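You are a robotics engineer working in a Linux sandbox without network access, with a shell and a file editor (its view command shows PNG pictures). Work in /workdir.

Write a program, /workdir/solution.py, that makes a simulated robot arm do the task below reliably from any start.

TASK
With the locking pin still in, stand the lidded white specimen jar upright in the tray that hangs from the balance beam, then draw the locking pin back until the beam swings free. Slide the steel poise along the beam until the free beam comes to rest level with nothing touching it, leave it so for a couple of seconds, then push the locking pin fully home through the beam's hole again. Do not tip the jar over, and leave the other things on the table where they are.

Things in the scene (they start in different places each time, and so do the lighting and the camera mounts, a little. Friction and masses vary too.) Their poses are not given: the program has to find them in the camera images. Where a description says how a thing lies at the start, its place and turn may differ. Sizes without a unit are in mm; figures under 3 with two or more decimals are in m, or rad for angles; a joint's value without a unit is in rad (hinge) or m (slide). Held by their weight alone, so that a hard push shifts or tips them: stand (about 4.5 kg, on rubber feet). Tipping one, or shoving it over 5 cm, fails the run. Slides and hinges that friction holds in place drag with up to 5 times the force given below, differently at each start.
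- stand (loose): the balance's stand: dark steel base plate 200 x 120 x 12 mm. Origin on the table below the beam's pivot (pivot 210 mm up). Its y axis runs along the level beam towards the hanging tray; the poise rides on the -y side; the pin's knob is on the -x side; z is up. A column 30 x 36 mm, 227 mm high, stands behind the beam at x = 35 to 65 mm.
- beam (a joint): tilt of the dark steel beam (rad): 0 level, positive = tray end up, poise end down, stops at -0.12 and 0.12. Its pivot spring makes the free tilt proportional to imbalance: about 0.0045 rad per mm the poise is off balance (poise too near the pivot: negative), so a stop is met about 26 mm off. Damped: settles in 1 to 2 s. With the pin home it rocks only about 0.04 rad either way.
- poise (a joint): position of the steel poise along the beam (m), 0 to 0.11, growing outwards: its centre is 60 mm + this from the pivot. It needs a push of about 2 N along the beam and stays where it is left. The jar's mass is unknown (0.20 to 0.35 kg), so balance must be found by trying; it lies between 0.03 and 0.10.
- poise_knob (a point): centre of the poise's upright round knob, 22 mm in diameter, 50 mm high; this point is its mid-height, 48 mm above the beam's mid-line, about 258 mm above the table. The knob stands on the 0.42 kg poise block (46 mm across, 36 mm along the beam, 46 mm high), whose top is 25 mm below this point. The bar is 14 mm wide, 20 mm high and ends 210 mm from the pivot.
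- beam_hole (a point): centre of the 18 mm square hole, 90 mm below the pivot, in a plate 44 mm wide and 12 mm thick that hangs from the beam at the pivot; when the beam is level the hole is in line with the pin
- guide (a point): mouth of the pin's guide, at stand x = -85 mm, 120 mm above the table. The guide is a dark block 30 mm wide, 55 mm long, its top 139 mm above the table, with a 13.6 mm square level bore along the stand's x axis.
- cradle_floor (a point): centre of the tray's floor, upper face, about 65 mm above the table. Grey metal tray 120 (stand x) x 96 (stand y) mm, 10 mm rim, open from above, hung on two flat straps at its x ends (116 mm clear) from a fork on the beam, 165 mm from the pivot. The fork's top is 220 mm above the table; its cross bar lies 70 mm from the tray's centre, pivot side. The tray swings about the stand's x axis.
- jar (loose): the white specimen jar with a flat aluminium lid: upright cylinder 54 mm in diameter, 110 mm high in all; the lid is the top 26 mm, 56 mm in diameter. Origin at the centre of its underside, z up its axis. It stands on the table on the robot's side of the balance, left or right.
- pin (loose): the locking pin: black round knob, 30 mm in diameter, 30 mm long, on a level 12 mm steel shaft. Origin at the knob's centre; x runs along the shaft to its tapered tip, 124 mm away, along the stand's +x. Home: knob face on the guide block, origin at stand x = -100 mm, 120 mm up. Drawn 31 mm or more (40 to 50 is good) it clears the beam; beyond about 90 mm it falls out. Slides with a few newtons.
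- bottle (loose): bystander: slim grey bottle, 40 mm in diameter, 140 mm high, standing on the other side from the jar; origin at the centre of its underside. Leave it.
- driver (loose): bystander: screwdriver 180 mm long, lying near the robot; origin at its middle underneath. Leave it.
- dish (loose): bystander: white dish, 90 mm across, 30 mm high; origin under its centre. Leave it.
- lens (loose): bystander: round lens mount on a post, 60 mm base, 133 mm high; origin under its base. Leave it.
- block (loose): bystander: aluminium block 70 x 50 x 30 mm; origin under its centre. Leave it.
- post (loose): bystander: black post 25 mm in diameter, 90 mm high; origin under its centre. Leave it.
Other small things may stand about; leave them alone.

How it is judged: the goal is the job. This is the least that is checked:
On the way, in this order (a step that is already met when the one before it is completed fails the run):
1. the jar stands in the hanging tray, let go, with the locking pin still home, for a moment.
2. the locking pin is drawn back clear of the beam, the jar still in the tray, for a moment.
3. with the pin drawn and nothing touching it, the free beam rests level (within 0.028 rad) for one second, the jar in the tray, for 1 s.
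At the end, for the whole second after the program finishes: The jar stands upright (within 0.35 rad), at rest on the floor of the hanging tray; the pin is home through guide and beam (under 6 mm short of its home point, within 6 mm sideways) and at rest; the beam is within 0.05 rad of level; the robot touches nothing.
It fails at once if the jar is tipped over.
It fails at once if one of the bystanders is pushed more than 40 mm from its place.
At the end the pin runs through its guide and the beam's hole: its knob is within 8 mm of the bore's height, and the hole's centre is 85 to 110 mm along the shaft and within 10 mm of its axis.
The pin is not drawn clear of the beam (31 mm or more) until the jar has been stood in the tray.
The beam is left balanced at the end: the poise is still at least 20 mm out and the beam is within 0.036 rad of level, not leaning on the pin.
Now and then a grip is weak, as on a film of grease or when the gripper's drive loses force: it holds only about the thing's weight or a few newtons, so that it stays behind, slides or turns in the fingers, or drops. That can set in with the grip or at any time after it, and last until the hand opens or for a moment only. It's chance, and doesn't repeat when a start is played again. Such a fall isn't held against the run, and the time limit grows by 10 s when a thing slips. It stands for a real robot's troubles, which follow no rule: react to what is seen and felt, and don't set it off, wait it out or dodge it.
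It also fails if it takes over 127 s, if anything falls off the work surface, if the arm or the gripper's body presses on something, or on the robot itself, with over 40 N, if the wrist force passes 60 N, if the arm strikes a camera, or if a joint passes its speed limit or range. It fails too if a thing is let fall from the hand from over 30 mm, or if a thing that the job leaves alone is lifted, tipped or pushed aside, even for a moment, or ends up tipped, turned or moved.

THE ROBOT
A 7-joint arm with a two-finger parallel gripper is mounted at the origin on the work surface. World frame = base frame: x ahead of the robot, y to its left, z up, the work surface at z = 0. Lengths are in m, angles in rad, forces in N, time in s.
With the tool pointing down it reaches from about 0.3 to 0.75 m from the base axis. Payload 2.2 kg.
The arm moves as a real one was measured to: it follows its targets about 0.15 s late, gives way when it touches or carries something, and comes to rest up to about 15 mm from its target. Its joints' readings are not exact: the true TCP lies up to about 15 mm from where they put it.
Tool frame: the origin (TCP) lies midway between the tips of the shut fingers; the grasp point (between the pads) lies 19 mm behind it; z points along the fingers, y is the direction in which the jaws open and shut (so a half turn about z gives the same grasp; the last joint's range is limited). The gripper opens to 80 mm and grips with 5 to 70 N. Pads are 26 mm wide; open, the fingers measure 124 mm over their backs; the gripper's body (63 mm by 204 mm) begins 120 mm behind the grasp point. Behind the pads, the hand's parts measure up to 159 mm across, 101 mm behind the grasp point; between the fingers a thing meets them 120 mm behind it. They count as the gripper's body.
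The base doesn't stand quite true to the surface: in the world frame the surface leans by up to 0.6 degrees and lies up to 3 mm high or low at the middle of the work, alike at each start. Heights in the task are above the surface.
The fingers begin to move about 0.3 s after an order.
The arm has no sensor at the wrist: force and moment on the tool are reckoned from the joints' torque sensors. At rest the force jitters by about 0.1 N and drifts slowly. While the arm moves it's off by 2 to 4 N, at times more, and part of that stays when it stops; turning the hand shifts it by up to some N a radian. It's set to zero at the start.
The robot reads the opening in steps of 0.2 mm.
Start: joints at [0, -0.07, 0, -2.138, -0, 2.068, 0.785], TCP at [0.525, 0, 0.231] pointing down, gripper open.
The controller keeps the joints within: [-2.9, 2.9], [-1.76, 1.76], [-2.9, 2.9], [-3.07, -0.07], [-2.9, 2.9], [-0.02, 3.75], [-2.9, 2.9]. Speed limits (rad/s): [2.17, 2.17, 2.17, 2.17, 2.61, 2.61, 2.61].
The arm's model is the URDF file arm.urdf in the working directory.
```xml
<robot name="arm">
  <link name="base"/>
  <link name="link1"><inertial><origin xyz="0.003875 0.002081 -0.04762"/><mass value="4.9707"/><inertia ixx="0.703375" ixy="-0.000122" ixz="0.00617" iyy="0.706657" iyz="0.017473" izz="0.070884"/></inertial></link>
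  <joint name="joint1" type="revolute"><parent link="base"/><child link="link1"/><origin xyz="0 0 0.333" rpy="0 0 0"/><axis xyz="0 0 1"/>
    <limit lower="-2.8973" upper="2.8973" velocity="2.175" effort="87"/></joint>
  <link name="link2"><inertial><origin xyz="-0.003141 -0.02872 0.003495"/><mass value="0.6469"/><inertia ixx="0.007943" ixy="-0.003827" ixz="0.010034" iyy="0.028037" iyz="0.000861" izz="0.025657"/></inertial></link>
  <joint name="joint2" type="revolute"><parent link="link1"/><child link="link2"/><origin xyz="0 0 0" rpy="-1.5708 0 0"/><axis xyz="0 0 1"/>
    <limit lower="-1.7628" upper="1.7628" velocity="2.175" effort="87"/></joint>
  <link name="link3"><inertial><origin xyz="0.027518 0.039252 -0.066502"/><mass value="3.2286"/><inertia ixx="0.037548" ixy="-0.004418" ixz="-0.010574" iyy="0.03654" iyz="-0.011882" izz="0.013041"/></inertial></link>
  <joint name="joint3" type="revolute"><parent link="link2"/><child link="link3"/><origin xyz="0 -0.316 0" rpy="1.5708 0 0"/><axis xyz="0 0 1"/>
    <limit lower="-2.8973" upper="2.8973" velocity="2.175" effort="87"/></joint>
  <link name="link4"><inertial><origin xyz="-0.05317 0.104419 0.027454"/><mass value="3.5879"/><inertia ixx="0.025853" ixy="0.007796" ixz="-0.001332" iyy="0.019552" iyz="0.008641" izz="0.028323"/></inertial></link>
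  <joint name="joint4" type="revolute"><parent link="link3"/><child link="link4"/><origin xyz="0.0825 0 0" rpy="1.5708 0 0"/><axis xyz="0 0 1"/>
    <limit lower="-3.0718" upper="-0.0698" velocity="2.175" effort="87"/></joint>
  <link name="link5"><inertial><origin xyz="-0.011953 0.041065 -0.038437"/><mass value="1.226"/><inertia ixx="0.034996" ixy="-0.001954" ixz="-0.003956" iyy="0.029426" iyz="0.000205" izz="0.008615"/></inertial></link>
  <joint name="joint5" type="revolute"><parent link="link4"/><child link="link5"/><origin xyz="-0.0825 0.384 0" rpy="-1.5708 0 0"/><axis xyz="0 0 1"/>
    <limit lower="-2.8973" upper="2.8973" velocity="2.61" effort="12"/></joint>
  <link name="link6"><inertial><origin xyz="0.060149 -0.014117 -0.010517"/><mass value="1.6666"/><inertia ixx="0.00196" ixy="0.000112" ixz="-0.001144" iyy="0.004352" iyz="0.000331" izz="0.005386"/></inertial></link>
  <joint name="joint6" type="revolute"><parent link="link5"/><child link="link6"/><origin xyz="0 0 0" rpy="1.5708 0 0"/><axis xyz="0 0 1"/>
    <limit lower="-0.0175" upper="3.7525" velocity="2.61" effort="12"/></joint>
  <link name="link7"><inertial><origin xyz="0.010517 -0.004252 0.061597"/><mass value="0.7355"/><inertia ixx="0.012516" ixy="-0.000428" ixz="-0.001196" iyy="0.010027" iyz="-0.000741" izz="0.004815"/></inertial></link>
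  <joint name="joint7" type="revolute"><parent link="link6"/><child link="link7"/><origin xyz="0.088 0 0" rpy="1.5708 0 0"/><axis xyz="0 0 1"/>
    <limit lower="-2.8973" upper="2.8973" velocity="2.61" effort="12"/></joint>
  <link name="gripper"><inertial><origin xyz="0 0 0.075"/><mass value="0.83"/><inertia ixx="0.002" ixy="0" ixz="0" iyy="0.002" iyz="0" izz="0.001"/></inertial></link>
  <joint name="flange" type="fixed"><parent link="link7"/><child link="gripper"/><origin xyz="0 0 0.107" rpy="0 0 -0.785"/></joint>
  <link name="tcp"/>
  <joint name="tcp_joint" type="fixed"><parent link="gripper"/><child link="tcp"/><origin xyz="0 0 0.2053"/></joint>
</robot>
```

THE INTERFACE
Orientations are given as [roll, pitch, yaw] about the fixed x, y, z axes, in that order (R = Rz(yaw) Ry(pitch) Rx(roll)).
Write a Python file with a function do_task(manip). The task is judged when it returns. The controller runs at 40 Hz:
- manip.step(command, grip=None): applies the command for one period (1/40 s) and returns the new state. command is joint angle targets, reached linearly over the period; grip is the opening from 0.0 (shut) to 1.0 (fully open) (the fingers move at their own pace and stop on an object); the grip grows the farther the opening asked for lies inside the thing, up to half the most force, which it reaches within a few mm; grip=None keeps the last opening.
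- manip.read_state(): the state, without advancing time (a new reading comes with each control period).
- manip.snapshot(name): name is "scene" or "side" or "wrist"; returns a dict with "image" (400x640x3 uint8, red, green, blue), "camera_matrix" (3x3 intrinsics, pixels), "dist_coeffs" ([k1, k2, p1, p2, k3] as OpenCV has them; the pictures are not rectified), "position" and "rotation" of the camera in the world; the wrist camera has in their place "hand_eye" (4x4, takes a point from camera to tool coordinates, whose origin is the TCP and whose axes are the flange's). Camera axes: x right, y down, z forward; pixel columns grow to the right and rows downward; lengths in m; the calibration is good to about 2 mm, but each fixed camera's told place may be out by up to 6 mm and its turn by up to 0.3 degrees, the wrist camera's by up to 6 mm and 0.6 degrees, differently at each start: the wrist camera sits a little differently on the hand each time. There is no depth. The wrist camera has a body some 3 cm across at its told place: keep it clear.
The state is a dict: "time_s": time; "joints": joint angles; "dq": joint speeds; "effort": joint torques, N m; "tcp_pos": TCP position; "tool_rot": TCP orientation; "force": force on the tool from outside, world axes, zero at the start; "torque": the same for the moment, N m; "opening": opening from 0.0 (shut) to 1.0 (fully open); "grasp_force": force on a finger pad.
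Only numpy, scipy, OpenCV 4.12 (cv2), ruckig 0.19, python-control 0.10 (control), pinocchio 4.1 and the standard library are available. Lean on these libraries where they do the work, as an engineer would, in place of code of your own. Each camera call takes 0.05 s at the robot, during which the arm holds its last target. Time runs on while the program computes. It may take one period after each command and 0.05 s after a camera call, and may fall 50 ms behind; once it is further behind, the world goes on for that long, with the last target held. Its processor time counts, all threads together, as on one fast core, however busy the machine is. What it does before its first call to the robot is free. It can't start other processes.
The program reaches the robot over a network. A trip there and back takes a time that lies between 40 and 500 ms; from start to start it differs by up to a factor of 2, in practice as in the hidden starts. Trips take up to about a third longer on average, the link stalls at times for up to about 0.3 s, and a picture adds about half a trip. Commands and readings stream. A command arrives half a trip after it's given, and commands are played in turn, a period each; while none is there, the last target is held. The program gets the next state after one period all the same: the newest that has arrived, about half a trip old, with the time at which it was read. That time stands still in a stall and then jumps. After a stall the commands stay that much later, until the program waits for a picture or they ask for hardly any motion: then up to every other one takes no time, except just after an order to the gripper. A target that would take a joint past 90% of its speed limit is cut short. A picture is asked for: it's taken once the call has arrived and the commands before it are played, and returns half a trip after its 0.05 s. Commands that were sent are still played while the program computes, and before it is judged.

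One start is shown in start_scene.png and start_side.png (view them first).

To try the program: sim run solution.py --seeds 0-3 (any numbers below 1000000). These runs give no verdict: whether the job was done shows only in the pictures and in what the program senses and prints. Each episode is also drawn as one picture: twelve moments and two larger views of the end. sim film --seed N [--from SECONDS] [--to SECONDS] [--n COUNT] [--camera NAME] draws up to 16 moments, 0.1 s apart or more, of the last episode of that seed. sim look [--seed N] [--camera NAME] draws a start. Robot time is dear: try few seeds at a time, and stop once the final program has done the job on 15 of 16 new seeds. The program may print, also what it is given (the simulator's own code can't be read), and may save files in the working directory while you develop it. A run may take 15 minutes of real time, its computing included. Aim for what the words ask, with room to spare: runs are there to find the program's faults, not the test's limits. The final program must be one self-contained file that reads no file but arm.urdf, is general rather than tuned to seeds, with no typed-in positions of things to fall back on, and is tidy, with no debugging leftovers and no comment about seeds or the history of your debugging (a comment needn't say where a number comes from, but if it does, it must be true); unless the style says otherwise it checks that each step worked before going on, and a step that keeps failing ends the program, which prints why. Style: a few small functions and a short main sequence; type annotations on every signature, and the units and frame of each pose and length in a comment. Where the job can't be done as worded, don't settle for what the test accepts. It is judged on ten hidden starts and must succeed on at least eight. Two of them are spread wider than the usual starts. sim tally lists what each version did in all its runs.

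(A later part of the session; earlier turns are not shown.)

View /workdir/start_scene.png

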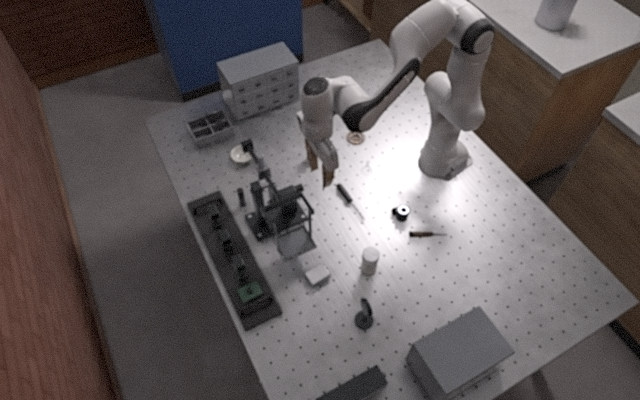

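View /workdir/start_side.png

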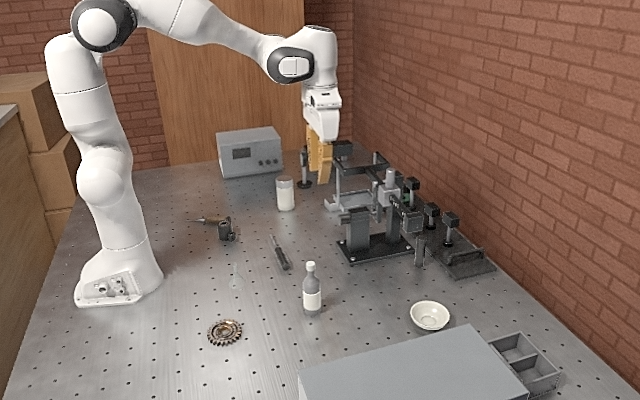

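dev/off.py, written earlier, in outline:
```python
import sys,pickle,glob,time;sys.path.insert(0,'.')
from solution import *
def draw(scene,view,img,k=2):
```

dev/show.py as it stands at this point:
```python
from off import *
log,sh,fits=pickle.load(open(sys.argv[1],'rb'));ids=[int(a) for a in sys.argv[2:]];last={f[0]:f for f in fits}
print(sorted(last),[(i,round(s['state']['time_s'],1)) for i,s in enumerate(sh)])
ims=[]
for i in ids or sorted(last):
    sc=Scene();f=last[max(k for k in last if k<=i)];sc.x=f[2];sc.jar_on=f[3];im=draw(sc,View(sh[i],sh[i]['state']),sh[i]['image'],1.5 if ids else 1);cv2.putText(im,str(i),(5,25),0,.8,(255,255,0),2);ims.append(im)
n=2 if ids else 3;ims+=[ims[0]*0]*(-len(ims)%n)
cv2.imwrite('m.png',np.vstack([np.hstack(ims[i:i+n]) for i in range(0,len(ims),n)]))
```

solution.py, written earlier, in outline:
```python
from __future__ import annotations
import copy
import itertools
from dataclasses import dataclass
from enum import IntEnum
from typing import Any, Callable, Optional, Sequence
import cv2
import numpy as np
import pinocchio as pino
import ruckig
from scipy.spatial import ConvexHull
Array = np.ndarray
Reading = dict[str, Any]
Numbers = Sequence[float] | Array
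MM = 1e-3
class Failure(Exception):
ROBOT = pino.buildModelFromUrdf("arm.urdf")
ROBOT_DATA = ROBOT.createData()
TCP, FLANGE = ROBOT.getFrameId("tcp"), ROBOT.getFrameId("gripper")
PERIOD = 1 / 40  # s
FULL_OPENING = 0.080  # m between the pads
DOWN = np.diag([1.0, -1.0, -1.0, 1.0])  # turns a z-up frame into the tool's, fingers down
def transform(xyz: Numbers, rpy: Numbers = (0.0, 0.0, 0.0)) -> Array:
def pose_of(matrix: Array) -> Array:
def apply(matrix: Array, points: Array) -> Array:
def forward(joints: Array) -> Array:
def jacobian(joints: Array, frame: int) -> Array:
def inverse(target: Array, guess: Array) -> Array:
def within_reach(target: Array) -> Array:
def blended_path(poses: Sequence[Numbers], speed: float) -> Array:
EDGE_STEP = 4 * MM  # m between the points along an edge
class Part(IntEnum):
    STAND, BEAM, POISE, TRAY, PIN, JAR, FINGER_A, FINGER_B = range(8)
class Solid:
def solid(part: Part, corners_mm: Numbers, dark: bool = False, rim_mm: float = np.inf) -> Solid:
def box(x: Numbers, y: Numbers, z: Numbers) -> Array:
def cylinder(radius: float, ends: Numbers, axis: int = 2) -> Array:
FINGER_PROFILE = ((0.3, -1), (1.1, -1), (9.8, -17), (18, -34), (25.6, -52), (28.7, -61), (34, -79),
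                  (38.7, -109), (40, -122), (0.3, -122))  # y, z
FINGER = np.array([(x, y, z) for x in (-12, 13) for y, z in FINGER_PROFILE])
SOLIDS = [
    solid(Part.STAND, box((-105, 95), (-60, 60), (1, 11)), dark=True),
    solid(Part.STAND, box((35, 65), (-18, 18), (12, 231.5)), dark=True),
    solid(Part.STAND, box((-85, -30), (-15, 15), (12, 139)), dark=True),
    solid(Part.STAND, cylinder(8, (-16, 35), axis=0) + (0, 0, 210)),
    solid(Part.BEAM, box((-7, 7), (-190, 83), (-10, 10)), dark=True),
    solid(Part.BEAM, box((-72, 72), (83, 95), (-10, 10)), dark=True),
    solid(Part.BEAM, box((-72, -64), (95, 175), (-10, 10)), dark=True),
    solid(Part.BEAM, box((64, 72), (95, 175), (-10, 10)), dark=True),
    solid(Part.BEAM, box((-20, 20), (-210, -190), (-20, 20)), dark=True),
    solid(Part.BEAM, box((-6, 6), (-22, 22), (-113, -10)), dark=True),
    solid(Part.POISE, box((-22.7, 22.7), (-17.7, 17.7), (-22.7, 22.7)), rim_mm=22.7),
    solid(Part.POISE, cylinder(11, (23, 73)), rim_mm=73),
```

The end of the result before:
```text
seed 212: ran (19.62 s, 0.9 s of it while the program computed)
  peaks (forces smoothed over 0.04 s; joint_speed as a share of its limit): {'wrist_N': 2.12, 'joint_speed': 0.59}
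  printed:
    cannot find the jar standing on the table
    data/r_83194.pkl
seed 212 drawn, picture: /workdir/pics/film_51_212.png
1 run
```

```bash
cd /workdir; cat > dev/cj4.py <<'E'
from off import *
import solution as S
L=S.lightness;S.lightness=lambda *a:1
R=[(x,P,sh) for x,P,sh in pickle.load(open('data/surv.pkl','rb'))]
for f in sorted(glob.glob('data/r_*')):
    log,sh,fits=pickle.load(open(f,'rb'))
    if f.endswith('12534.pkl'):continue
    R.append(([x for x in fits if x[0]==4][0][2],None,sh[2:5]))
for x,P,sh in R:
    V=[View(s,s['state']) for s in sh];sc=Scene();sc.x=x.copy();sc.covariance*=0;c=jar_candidates(sc,V[:3])
    out=[]
    for p in c[:4]:
        sc.x=x.copy();sc.assume(JAR,(*p,0,0,0),(4*MM,4*MM,0,0,0,0))
        s=[sc.fit(v,[Part.JAR],(4,3,2,1.5))[5] for v in V];l=[outline_length(sc,v,Part.JAR) for v in V]
        out.append(f"{apply(sc.stand(),p)[:2].round(3)!s:15} s{np.dot(s,l)/sum(l):.2f} L{max(L(sc,v,p) for v in V):.2f}|")
    print(*out)
E
python dev/cj4.py; python dev/show.py data/r_83194.pkl 2 3 4 5 6 7
```

View /workdir/m.png

```text
[ 0.508 -0.285] s0.65 L0.80| [0.593 0.333]   s0.34 L0.92| [0.629 0.41 ]   s0.35 L0.52| [0.489 0.175]   s0.26 L0.83|
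[0.34  0.398]   s0.73 L1.63| [0.635 0.456]   s0.42 L0.33| [0.636 0.147]   s0.35 L0.94| [ 0.584 -0.008] s0.34 L0.59|
[0.405 0.24 ]   s0.62 L1.07| [0.635 0.413]   s0.40 L0.34| [0.611 0.345]   s0.31 L0.99| [0.399 0.175]   s0.25 L1.17|
[0.519 0.333]   s0.70 L0.97| [ 0.365 -0.221] s0.31 L0.93| [0.254 0.145]   s0.27 L0.63| [ 0.509 -0.394] s0.34 L0.79|
[0.352 0.334]   s0.71 L0.99| [ 0.385 -0.28 ] s0.34 L0.76| [ 0.544 -0.335] s0.40 L0.91| [ 0.576 -0.036] s0.42 L0.53|
[ 0.511 -0.35 ] s0.70 L0.81| [0.62  0.413]   s0.35 L0.42| [0.262 0.134]   s0.25 L0.49| [ 0.516 -0.007] s0.33 L0.58|
[0.497 0.248]   s0.76 L0.74| [ 0.387 -0.26 ] s0.28 L0.89| [ 0.548 -0.337] s0.34 L0.83| [ 0.566 -0.032] s0.38 L0.76|
[0.423 0.198]   s0.80 L1.09| [0.259 0.135]   s0.32 L0.65| [ 0.505 -0.078] s0.29 L0.49| [0.584 0.442]   s0.33 L0.47|
[0.462 0.265]   s0.67 L1.16| [0.626 0.423]   s0.60 L0.30| [0.545 0.038]   s0.36 L0.46| [0.602 0.372]   s0.28 L1.02|
[ 0.503 -0.269] s0.86 L1.14| [0.265 0.138]   s0.35 L0.81| [ 0.55  -0.365] s0.39 L0.92| [ 0.433 -0.087] s0.36 L0.58|
[ 0.484 -0.274] s0.73 L1.28| [0.604 0.407]   s0.39 L0.46| [0.271 0.239]   s0.38 L0.95| [ 0.556 -0.421] s0.36 L1.26|
[0.296 0.344]   s0.79 L1.12| [0.624 0.392]   s0.40 L0.38| [ 0.445 -0.112] s0.35 L0.84| [0.613 0.08 ]   s0.39 L0.84|
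[0.437 0.2  ]   s0.62 L0.97| [0.626 0.373]   s0.28 L0.98| [ 0.47  -0.056] s0.24 L0.42| [0.584 0.018]   s0.22 L1.00|
[0.466 0.149]   s0.64 L1.03| [ 0.551 -0.379] s0.38 L0.92| [ 0.25  -0.247] s0.33 L1.14| [ 0.359 -0.308] s0.36 L1.64|
[ 0.331 -0.293] s0.81 L1.28| [0.532 0.341]   s0.25 L1.08| [0.542 0.397]   s0.31 L0.42| [0.451 0.321]   s0.41 L0.82|
[ 0.466 -0.406] s0.67 L1.15| [ 0.624 -0.33 ] s0.36 L0.94| [0.401 0.274]   s0.26 L1.87| [0.494 0.281]   s0.34 L1.16|
[0.469 0.149]   s0.61 L1.07| [ 0.411 -0.321] s0.35 L0.95| [0.549 0.368]   s0.28 L1.64| [ 0.554 -0.388] s0.47 L0.90|
[ 0.5   -0.266] s0.79 L1.16| [0.529 0.412]   s0.27 L0.96| [ 0.551 -0.374] s0.34 L1.00| [0.253 0.141]   s0.29 L1.04|
[ 0.456 -0.373] s0.75 L1.21| [ 0.535 -0.398] s0.38 L0.75| [0.599 0.421]   s0.36 L0.41| [0.345 0.309]   s0.35 L0.87|
[ 0.484 -0.271] s0.81 L1.27| [0.604 0.41 ]   s0.58 L0.38| [ 0.557 -0.43 ] s0.35 L1.23| [0.283 0.137]   s0.28 L0.90|
[0.433 0.2  ]   s0.76 L1.00| [ 0.445 -0.332] s0.31 L1.12| [0.609 0.388]   s0.28 L0.97| [0.565 0.067]   s0.31 L1.00|
[0.425 0.361]   s0.80 L0.49| [ 0.39  -0.237] s0.36 L1.30| [0.481 0.346]   s0.22 L1.18| [0.609 0.48 ]   s0.28 L1.02|
[ 0.433 -0.32 ] s0.79 L1.30| [0.624 0.383]   s0.46 L0.52| [0.179 0.442]   s0.29 L0.86| [ 0.277 -0.05 ] s0.26 L1.10|
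[0, 1, 2, 3, 4, 5, 6, 7] [(0, 2.2), (1, 4.2), (2, 4.9), (3, 7.1), (4, 9.3), (5, 11.8), (6, 15.7), (7, 18.1)]
```

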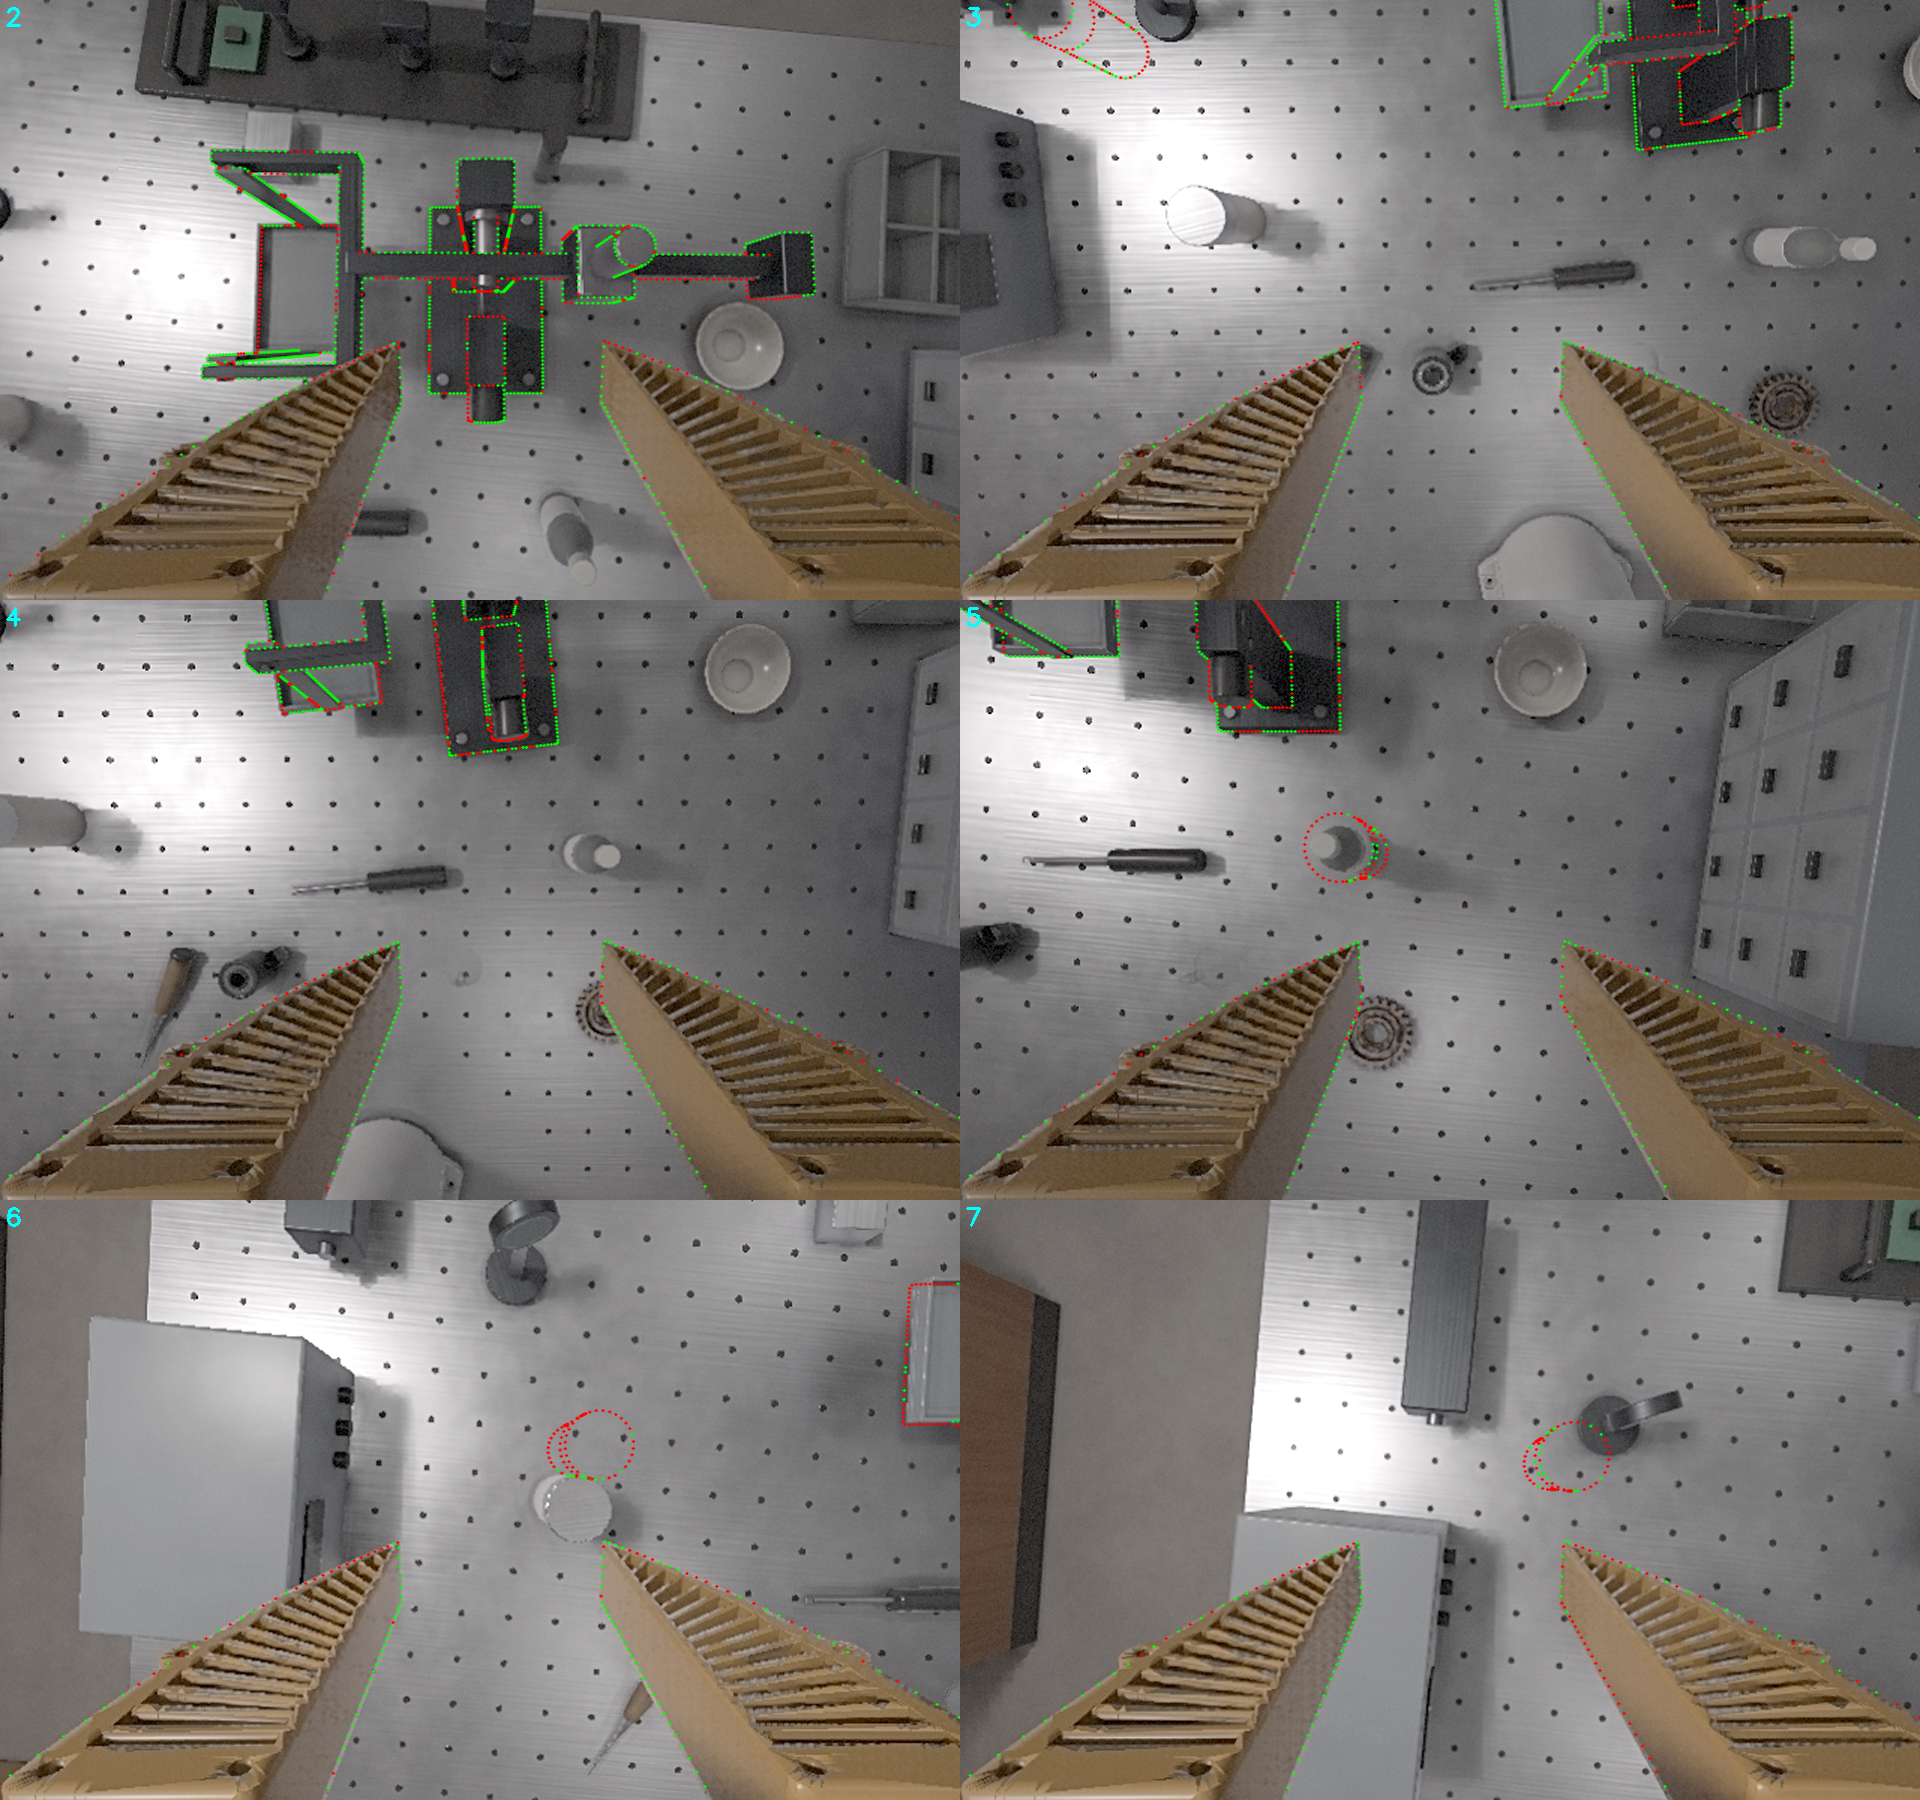

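```bash
cd /workdir; cat > dev/mont.py <<'E'
import cv2,glob,numpy as np
fs=[glob.glob(f'pics/film_[45]0_{s}.png')[0] for s in range(200,216) if s!=212]
A=[];B=[]
for f in fs:
    im=cv2.imread(f);s=f[-7:-4]
    g=lambda a:(255*(a/255.)**.7).astype(np.uint8)
    w=g(im[675:1015,20:600]).copy();cv2.putText(w,s,(500,30),0,1,(0,255,255),2);A.append(w)
    a,b=im[20:225,50:270],im[470:675,950:1170]
    p=cv2.resize(g(np.hstack([a,b])),None,fx=1.5,fy=1.5,interpolation=cv2.INTER_CUBIC);cv2.putText(p,s,(5,290),0,1,(0,255,255),2);B.append(p)
for n,L in(('ends.png',A),('firstlast.png',B)):
    cv2.imwrite(n,np.vstack([np.hstack(L[i:i+3]) for i in range(0,15,3)]))
E
python dev/mont.py; sim tally | tail -40; md5sum solution.py
```

View /workdir/ends.png

View /workdir/firstlast.png

```text
version 1, dev/probe1.py: 1 runs, on seeds 0; peak wrist force 1 N, highest fall 0 mm, largest shift of a thing to be left alone 0 mm
version 2, dev/probe2.py: 3 runs, on seeds 8-10; peak wrist force 2 N, highest fall 0 mm, largest shift of a thing to be left alone 0 mm
version 3, dev/logged.py: 1 runs, on seeds 0; peak wrist force 9 N, highest fall 1 mm, largest shift of a thing to be left alone 0 mm
version 4, dev/probe3.py: 12 runs, on seeds 20-31; peak wrist force 2 N, highest fall 0 mm, largest shift of a thing to be left alone 0 mm
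version 5, dev/logged.py: 3 runs, on seeds 8,24,27; peak wrist force 11 N, highest fall 4 mm, largest shift of a thing to be left alone 0 mm
version 6, dev/logged.py: 3 runs, on seeds 0-1,27; peak wrist force 9 N, highest fall 1 mm, largest shift of a thing to be left alone 0 mm
version 7, solution.py: 10 runs, on seeds 100-109; peak wrist force 10 N, highest fall 1 mm, largest shift of a thing to be left alone 0 mm
version 8, dev/search.py: 1 runs, on seeds 107; peak wrist force 2 N, highest fall 0 mm, largest shift of a thing to be left alone 0 mm
version 9, solution.py as it stands: 16 runs, on seeds 200-215; peak wrist force 11 N, highest fall 1 mm, largest shift of a thing to be left alone 0 mm
version 10, dev/search.py: 1 runs, on seeds 212; peak wrist force 2 N, highest fall 0 mm, largest shift of a thing to be left alone 0 mm
74b3b89ef6c969b81db37419f80021cf  solution.py
```

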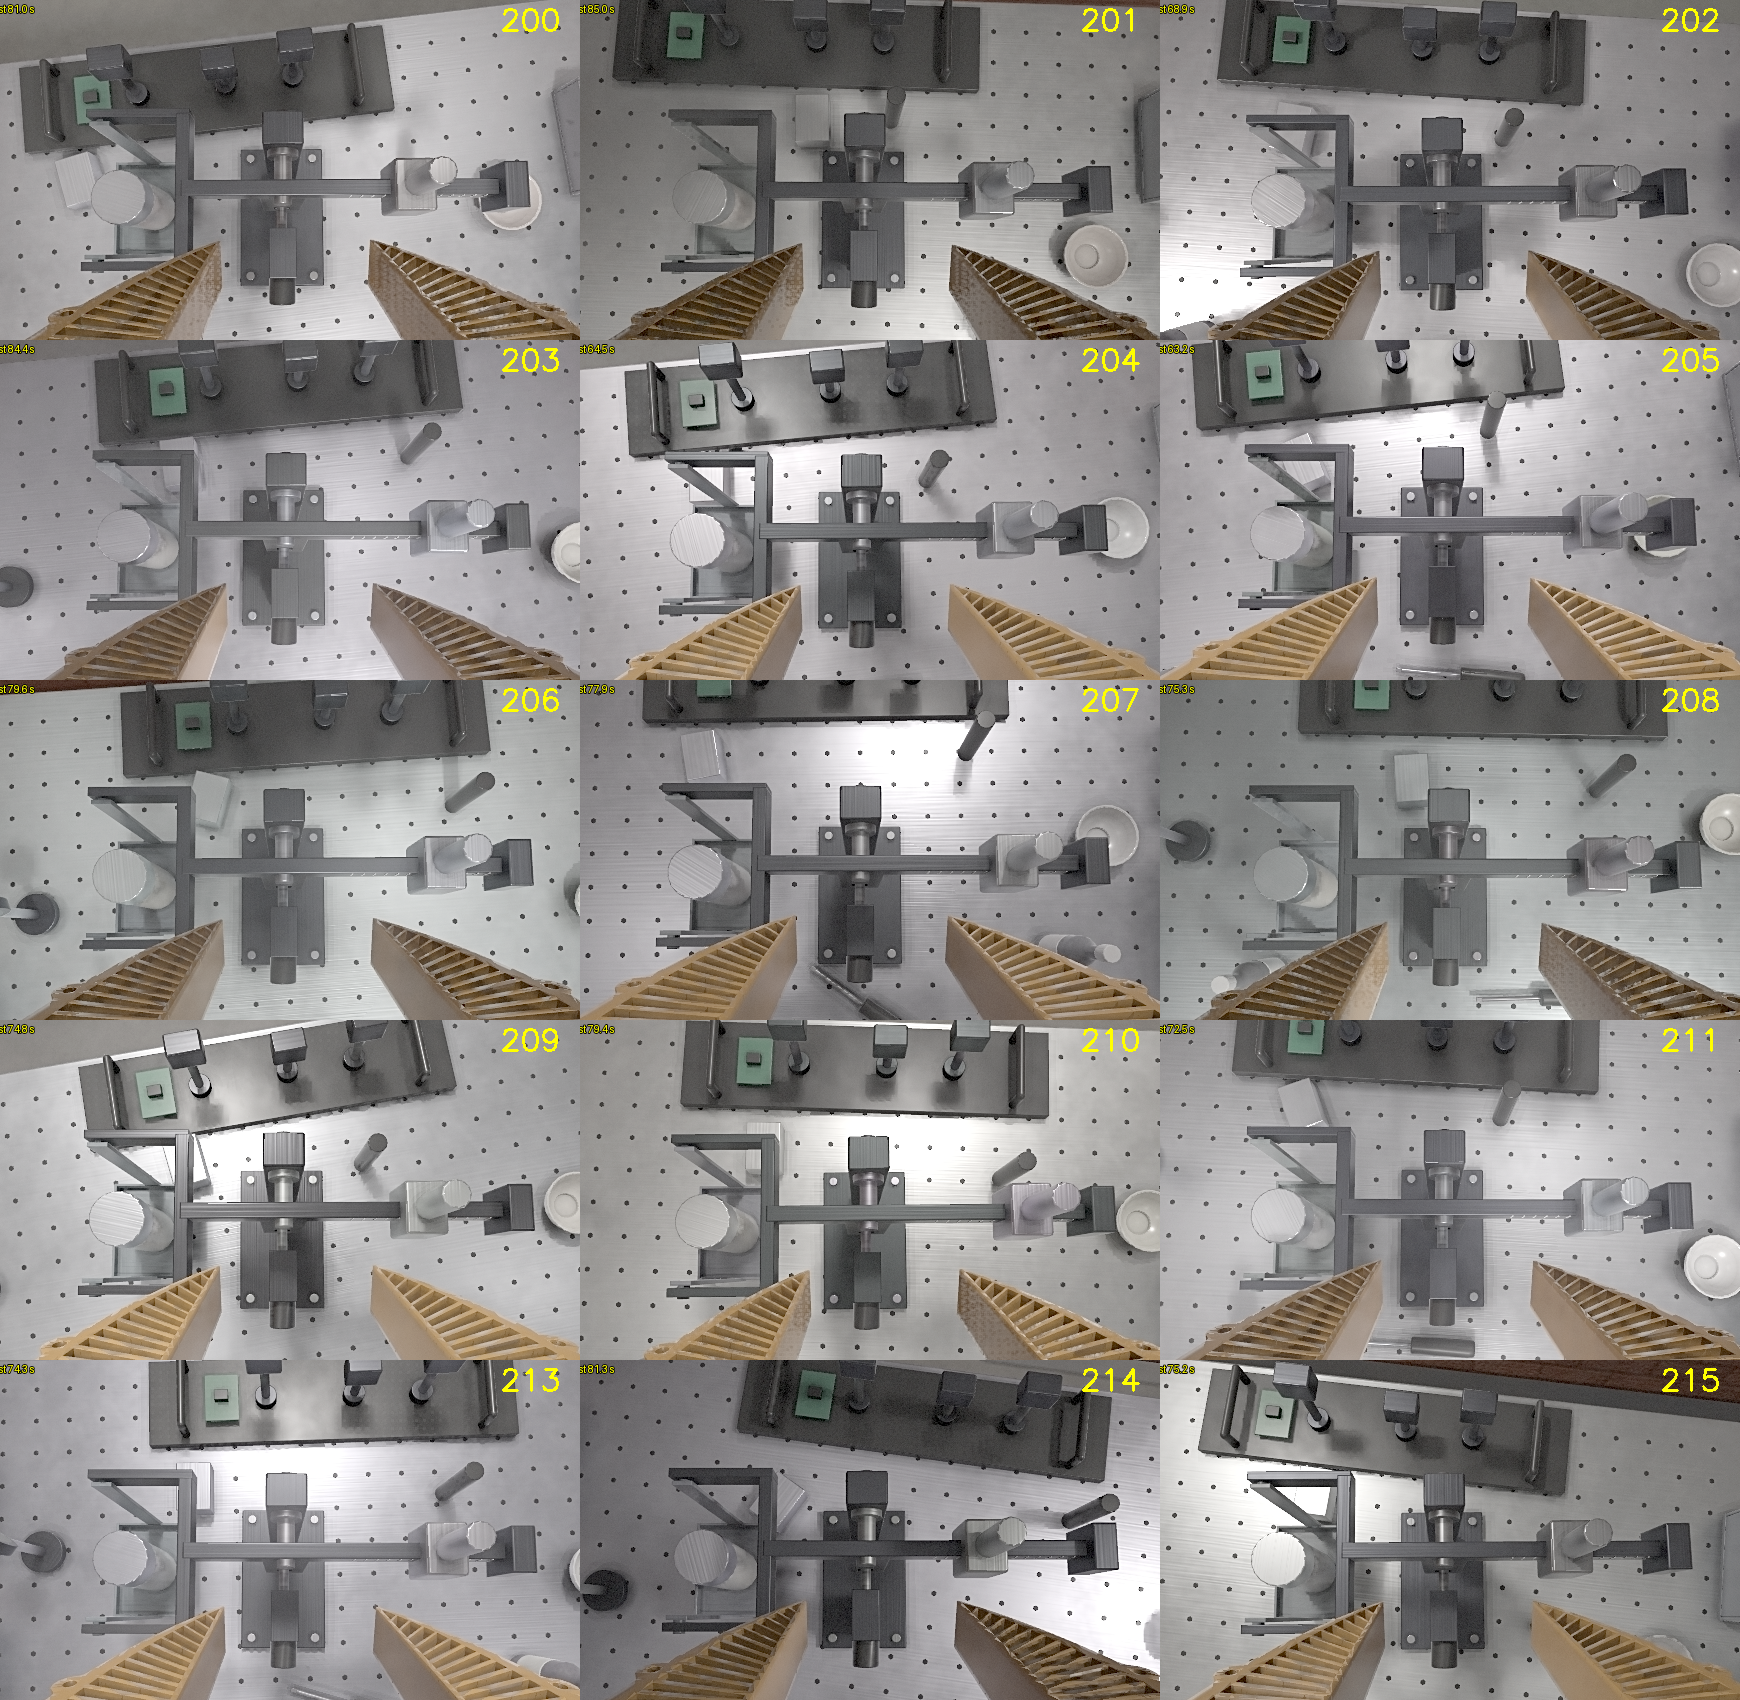

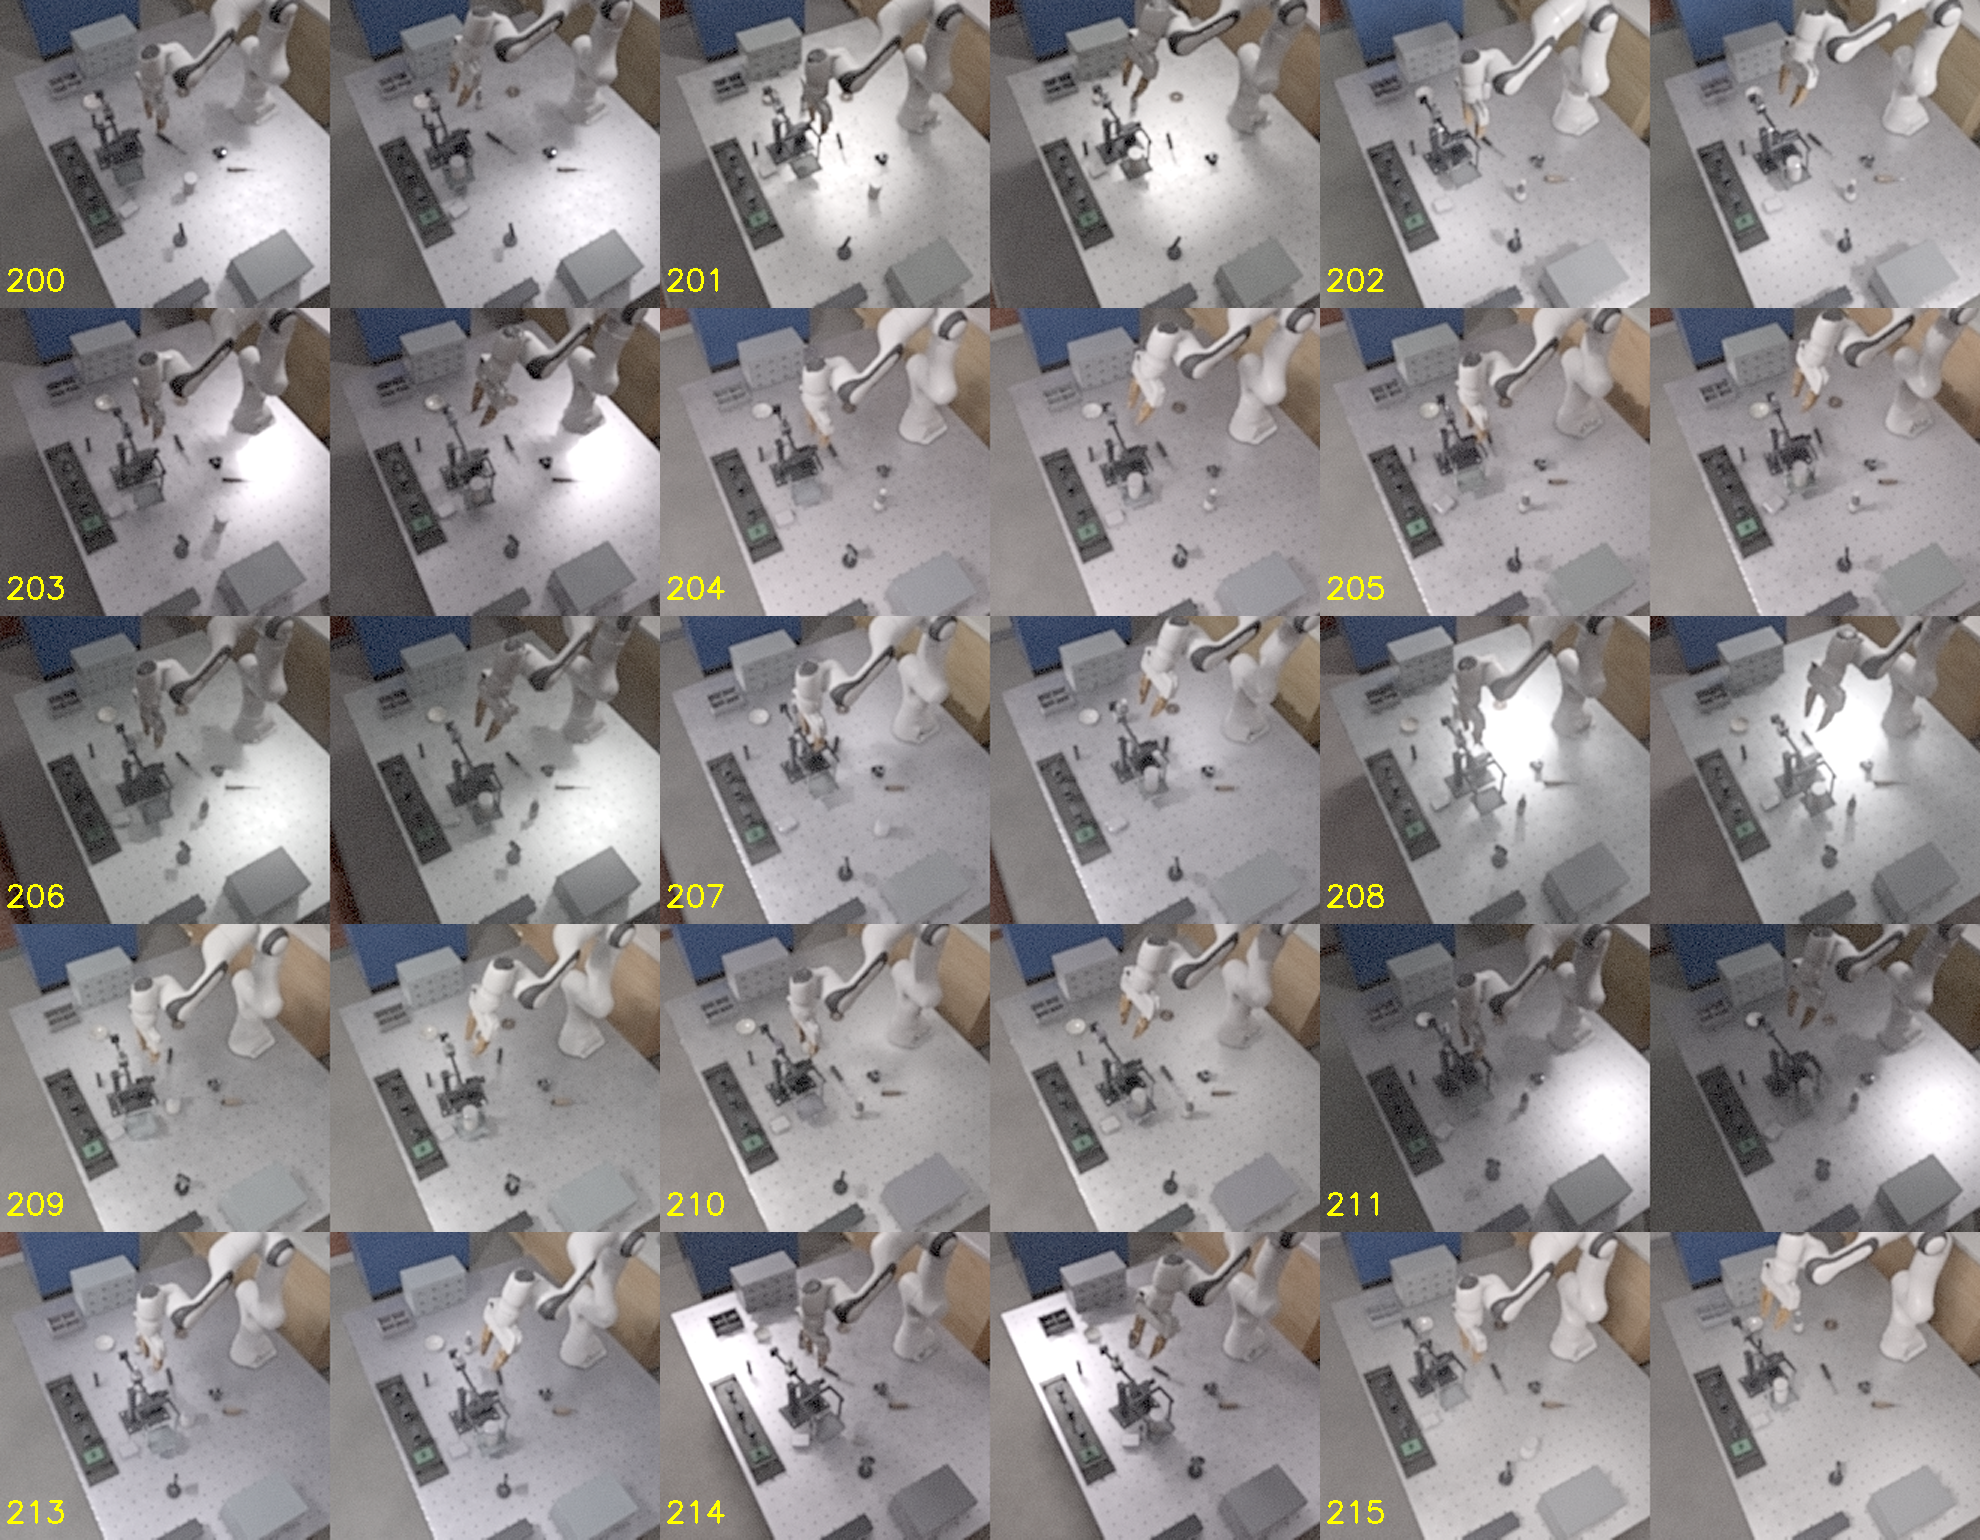

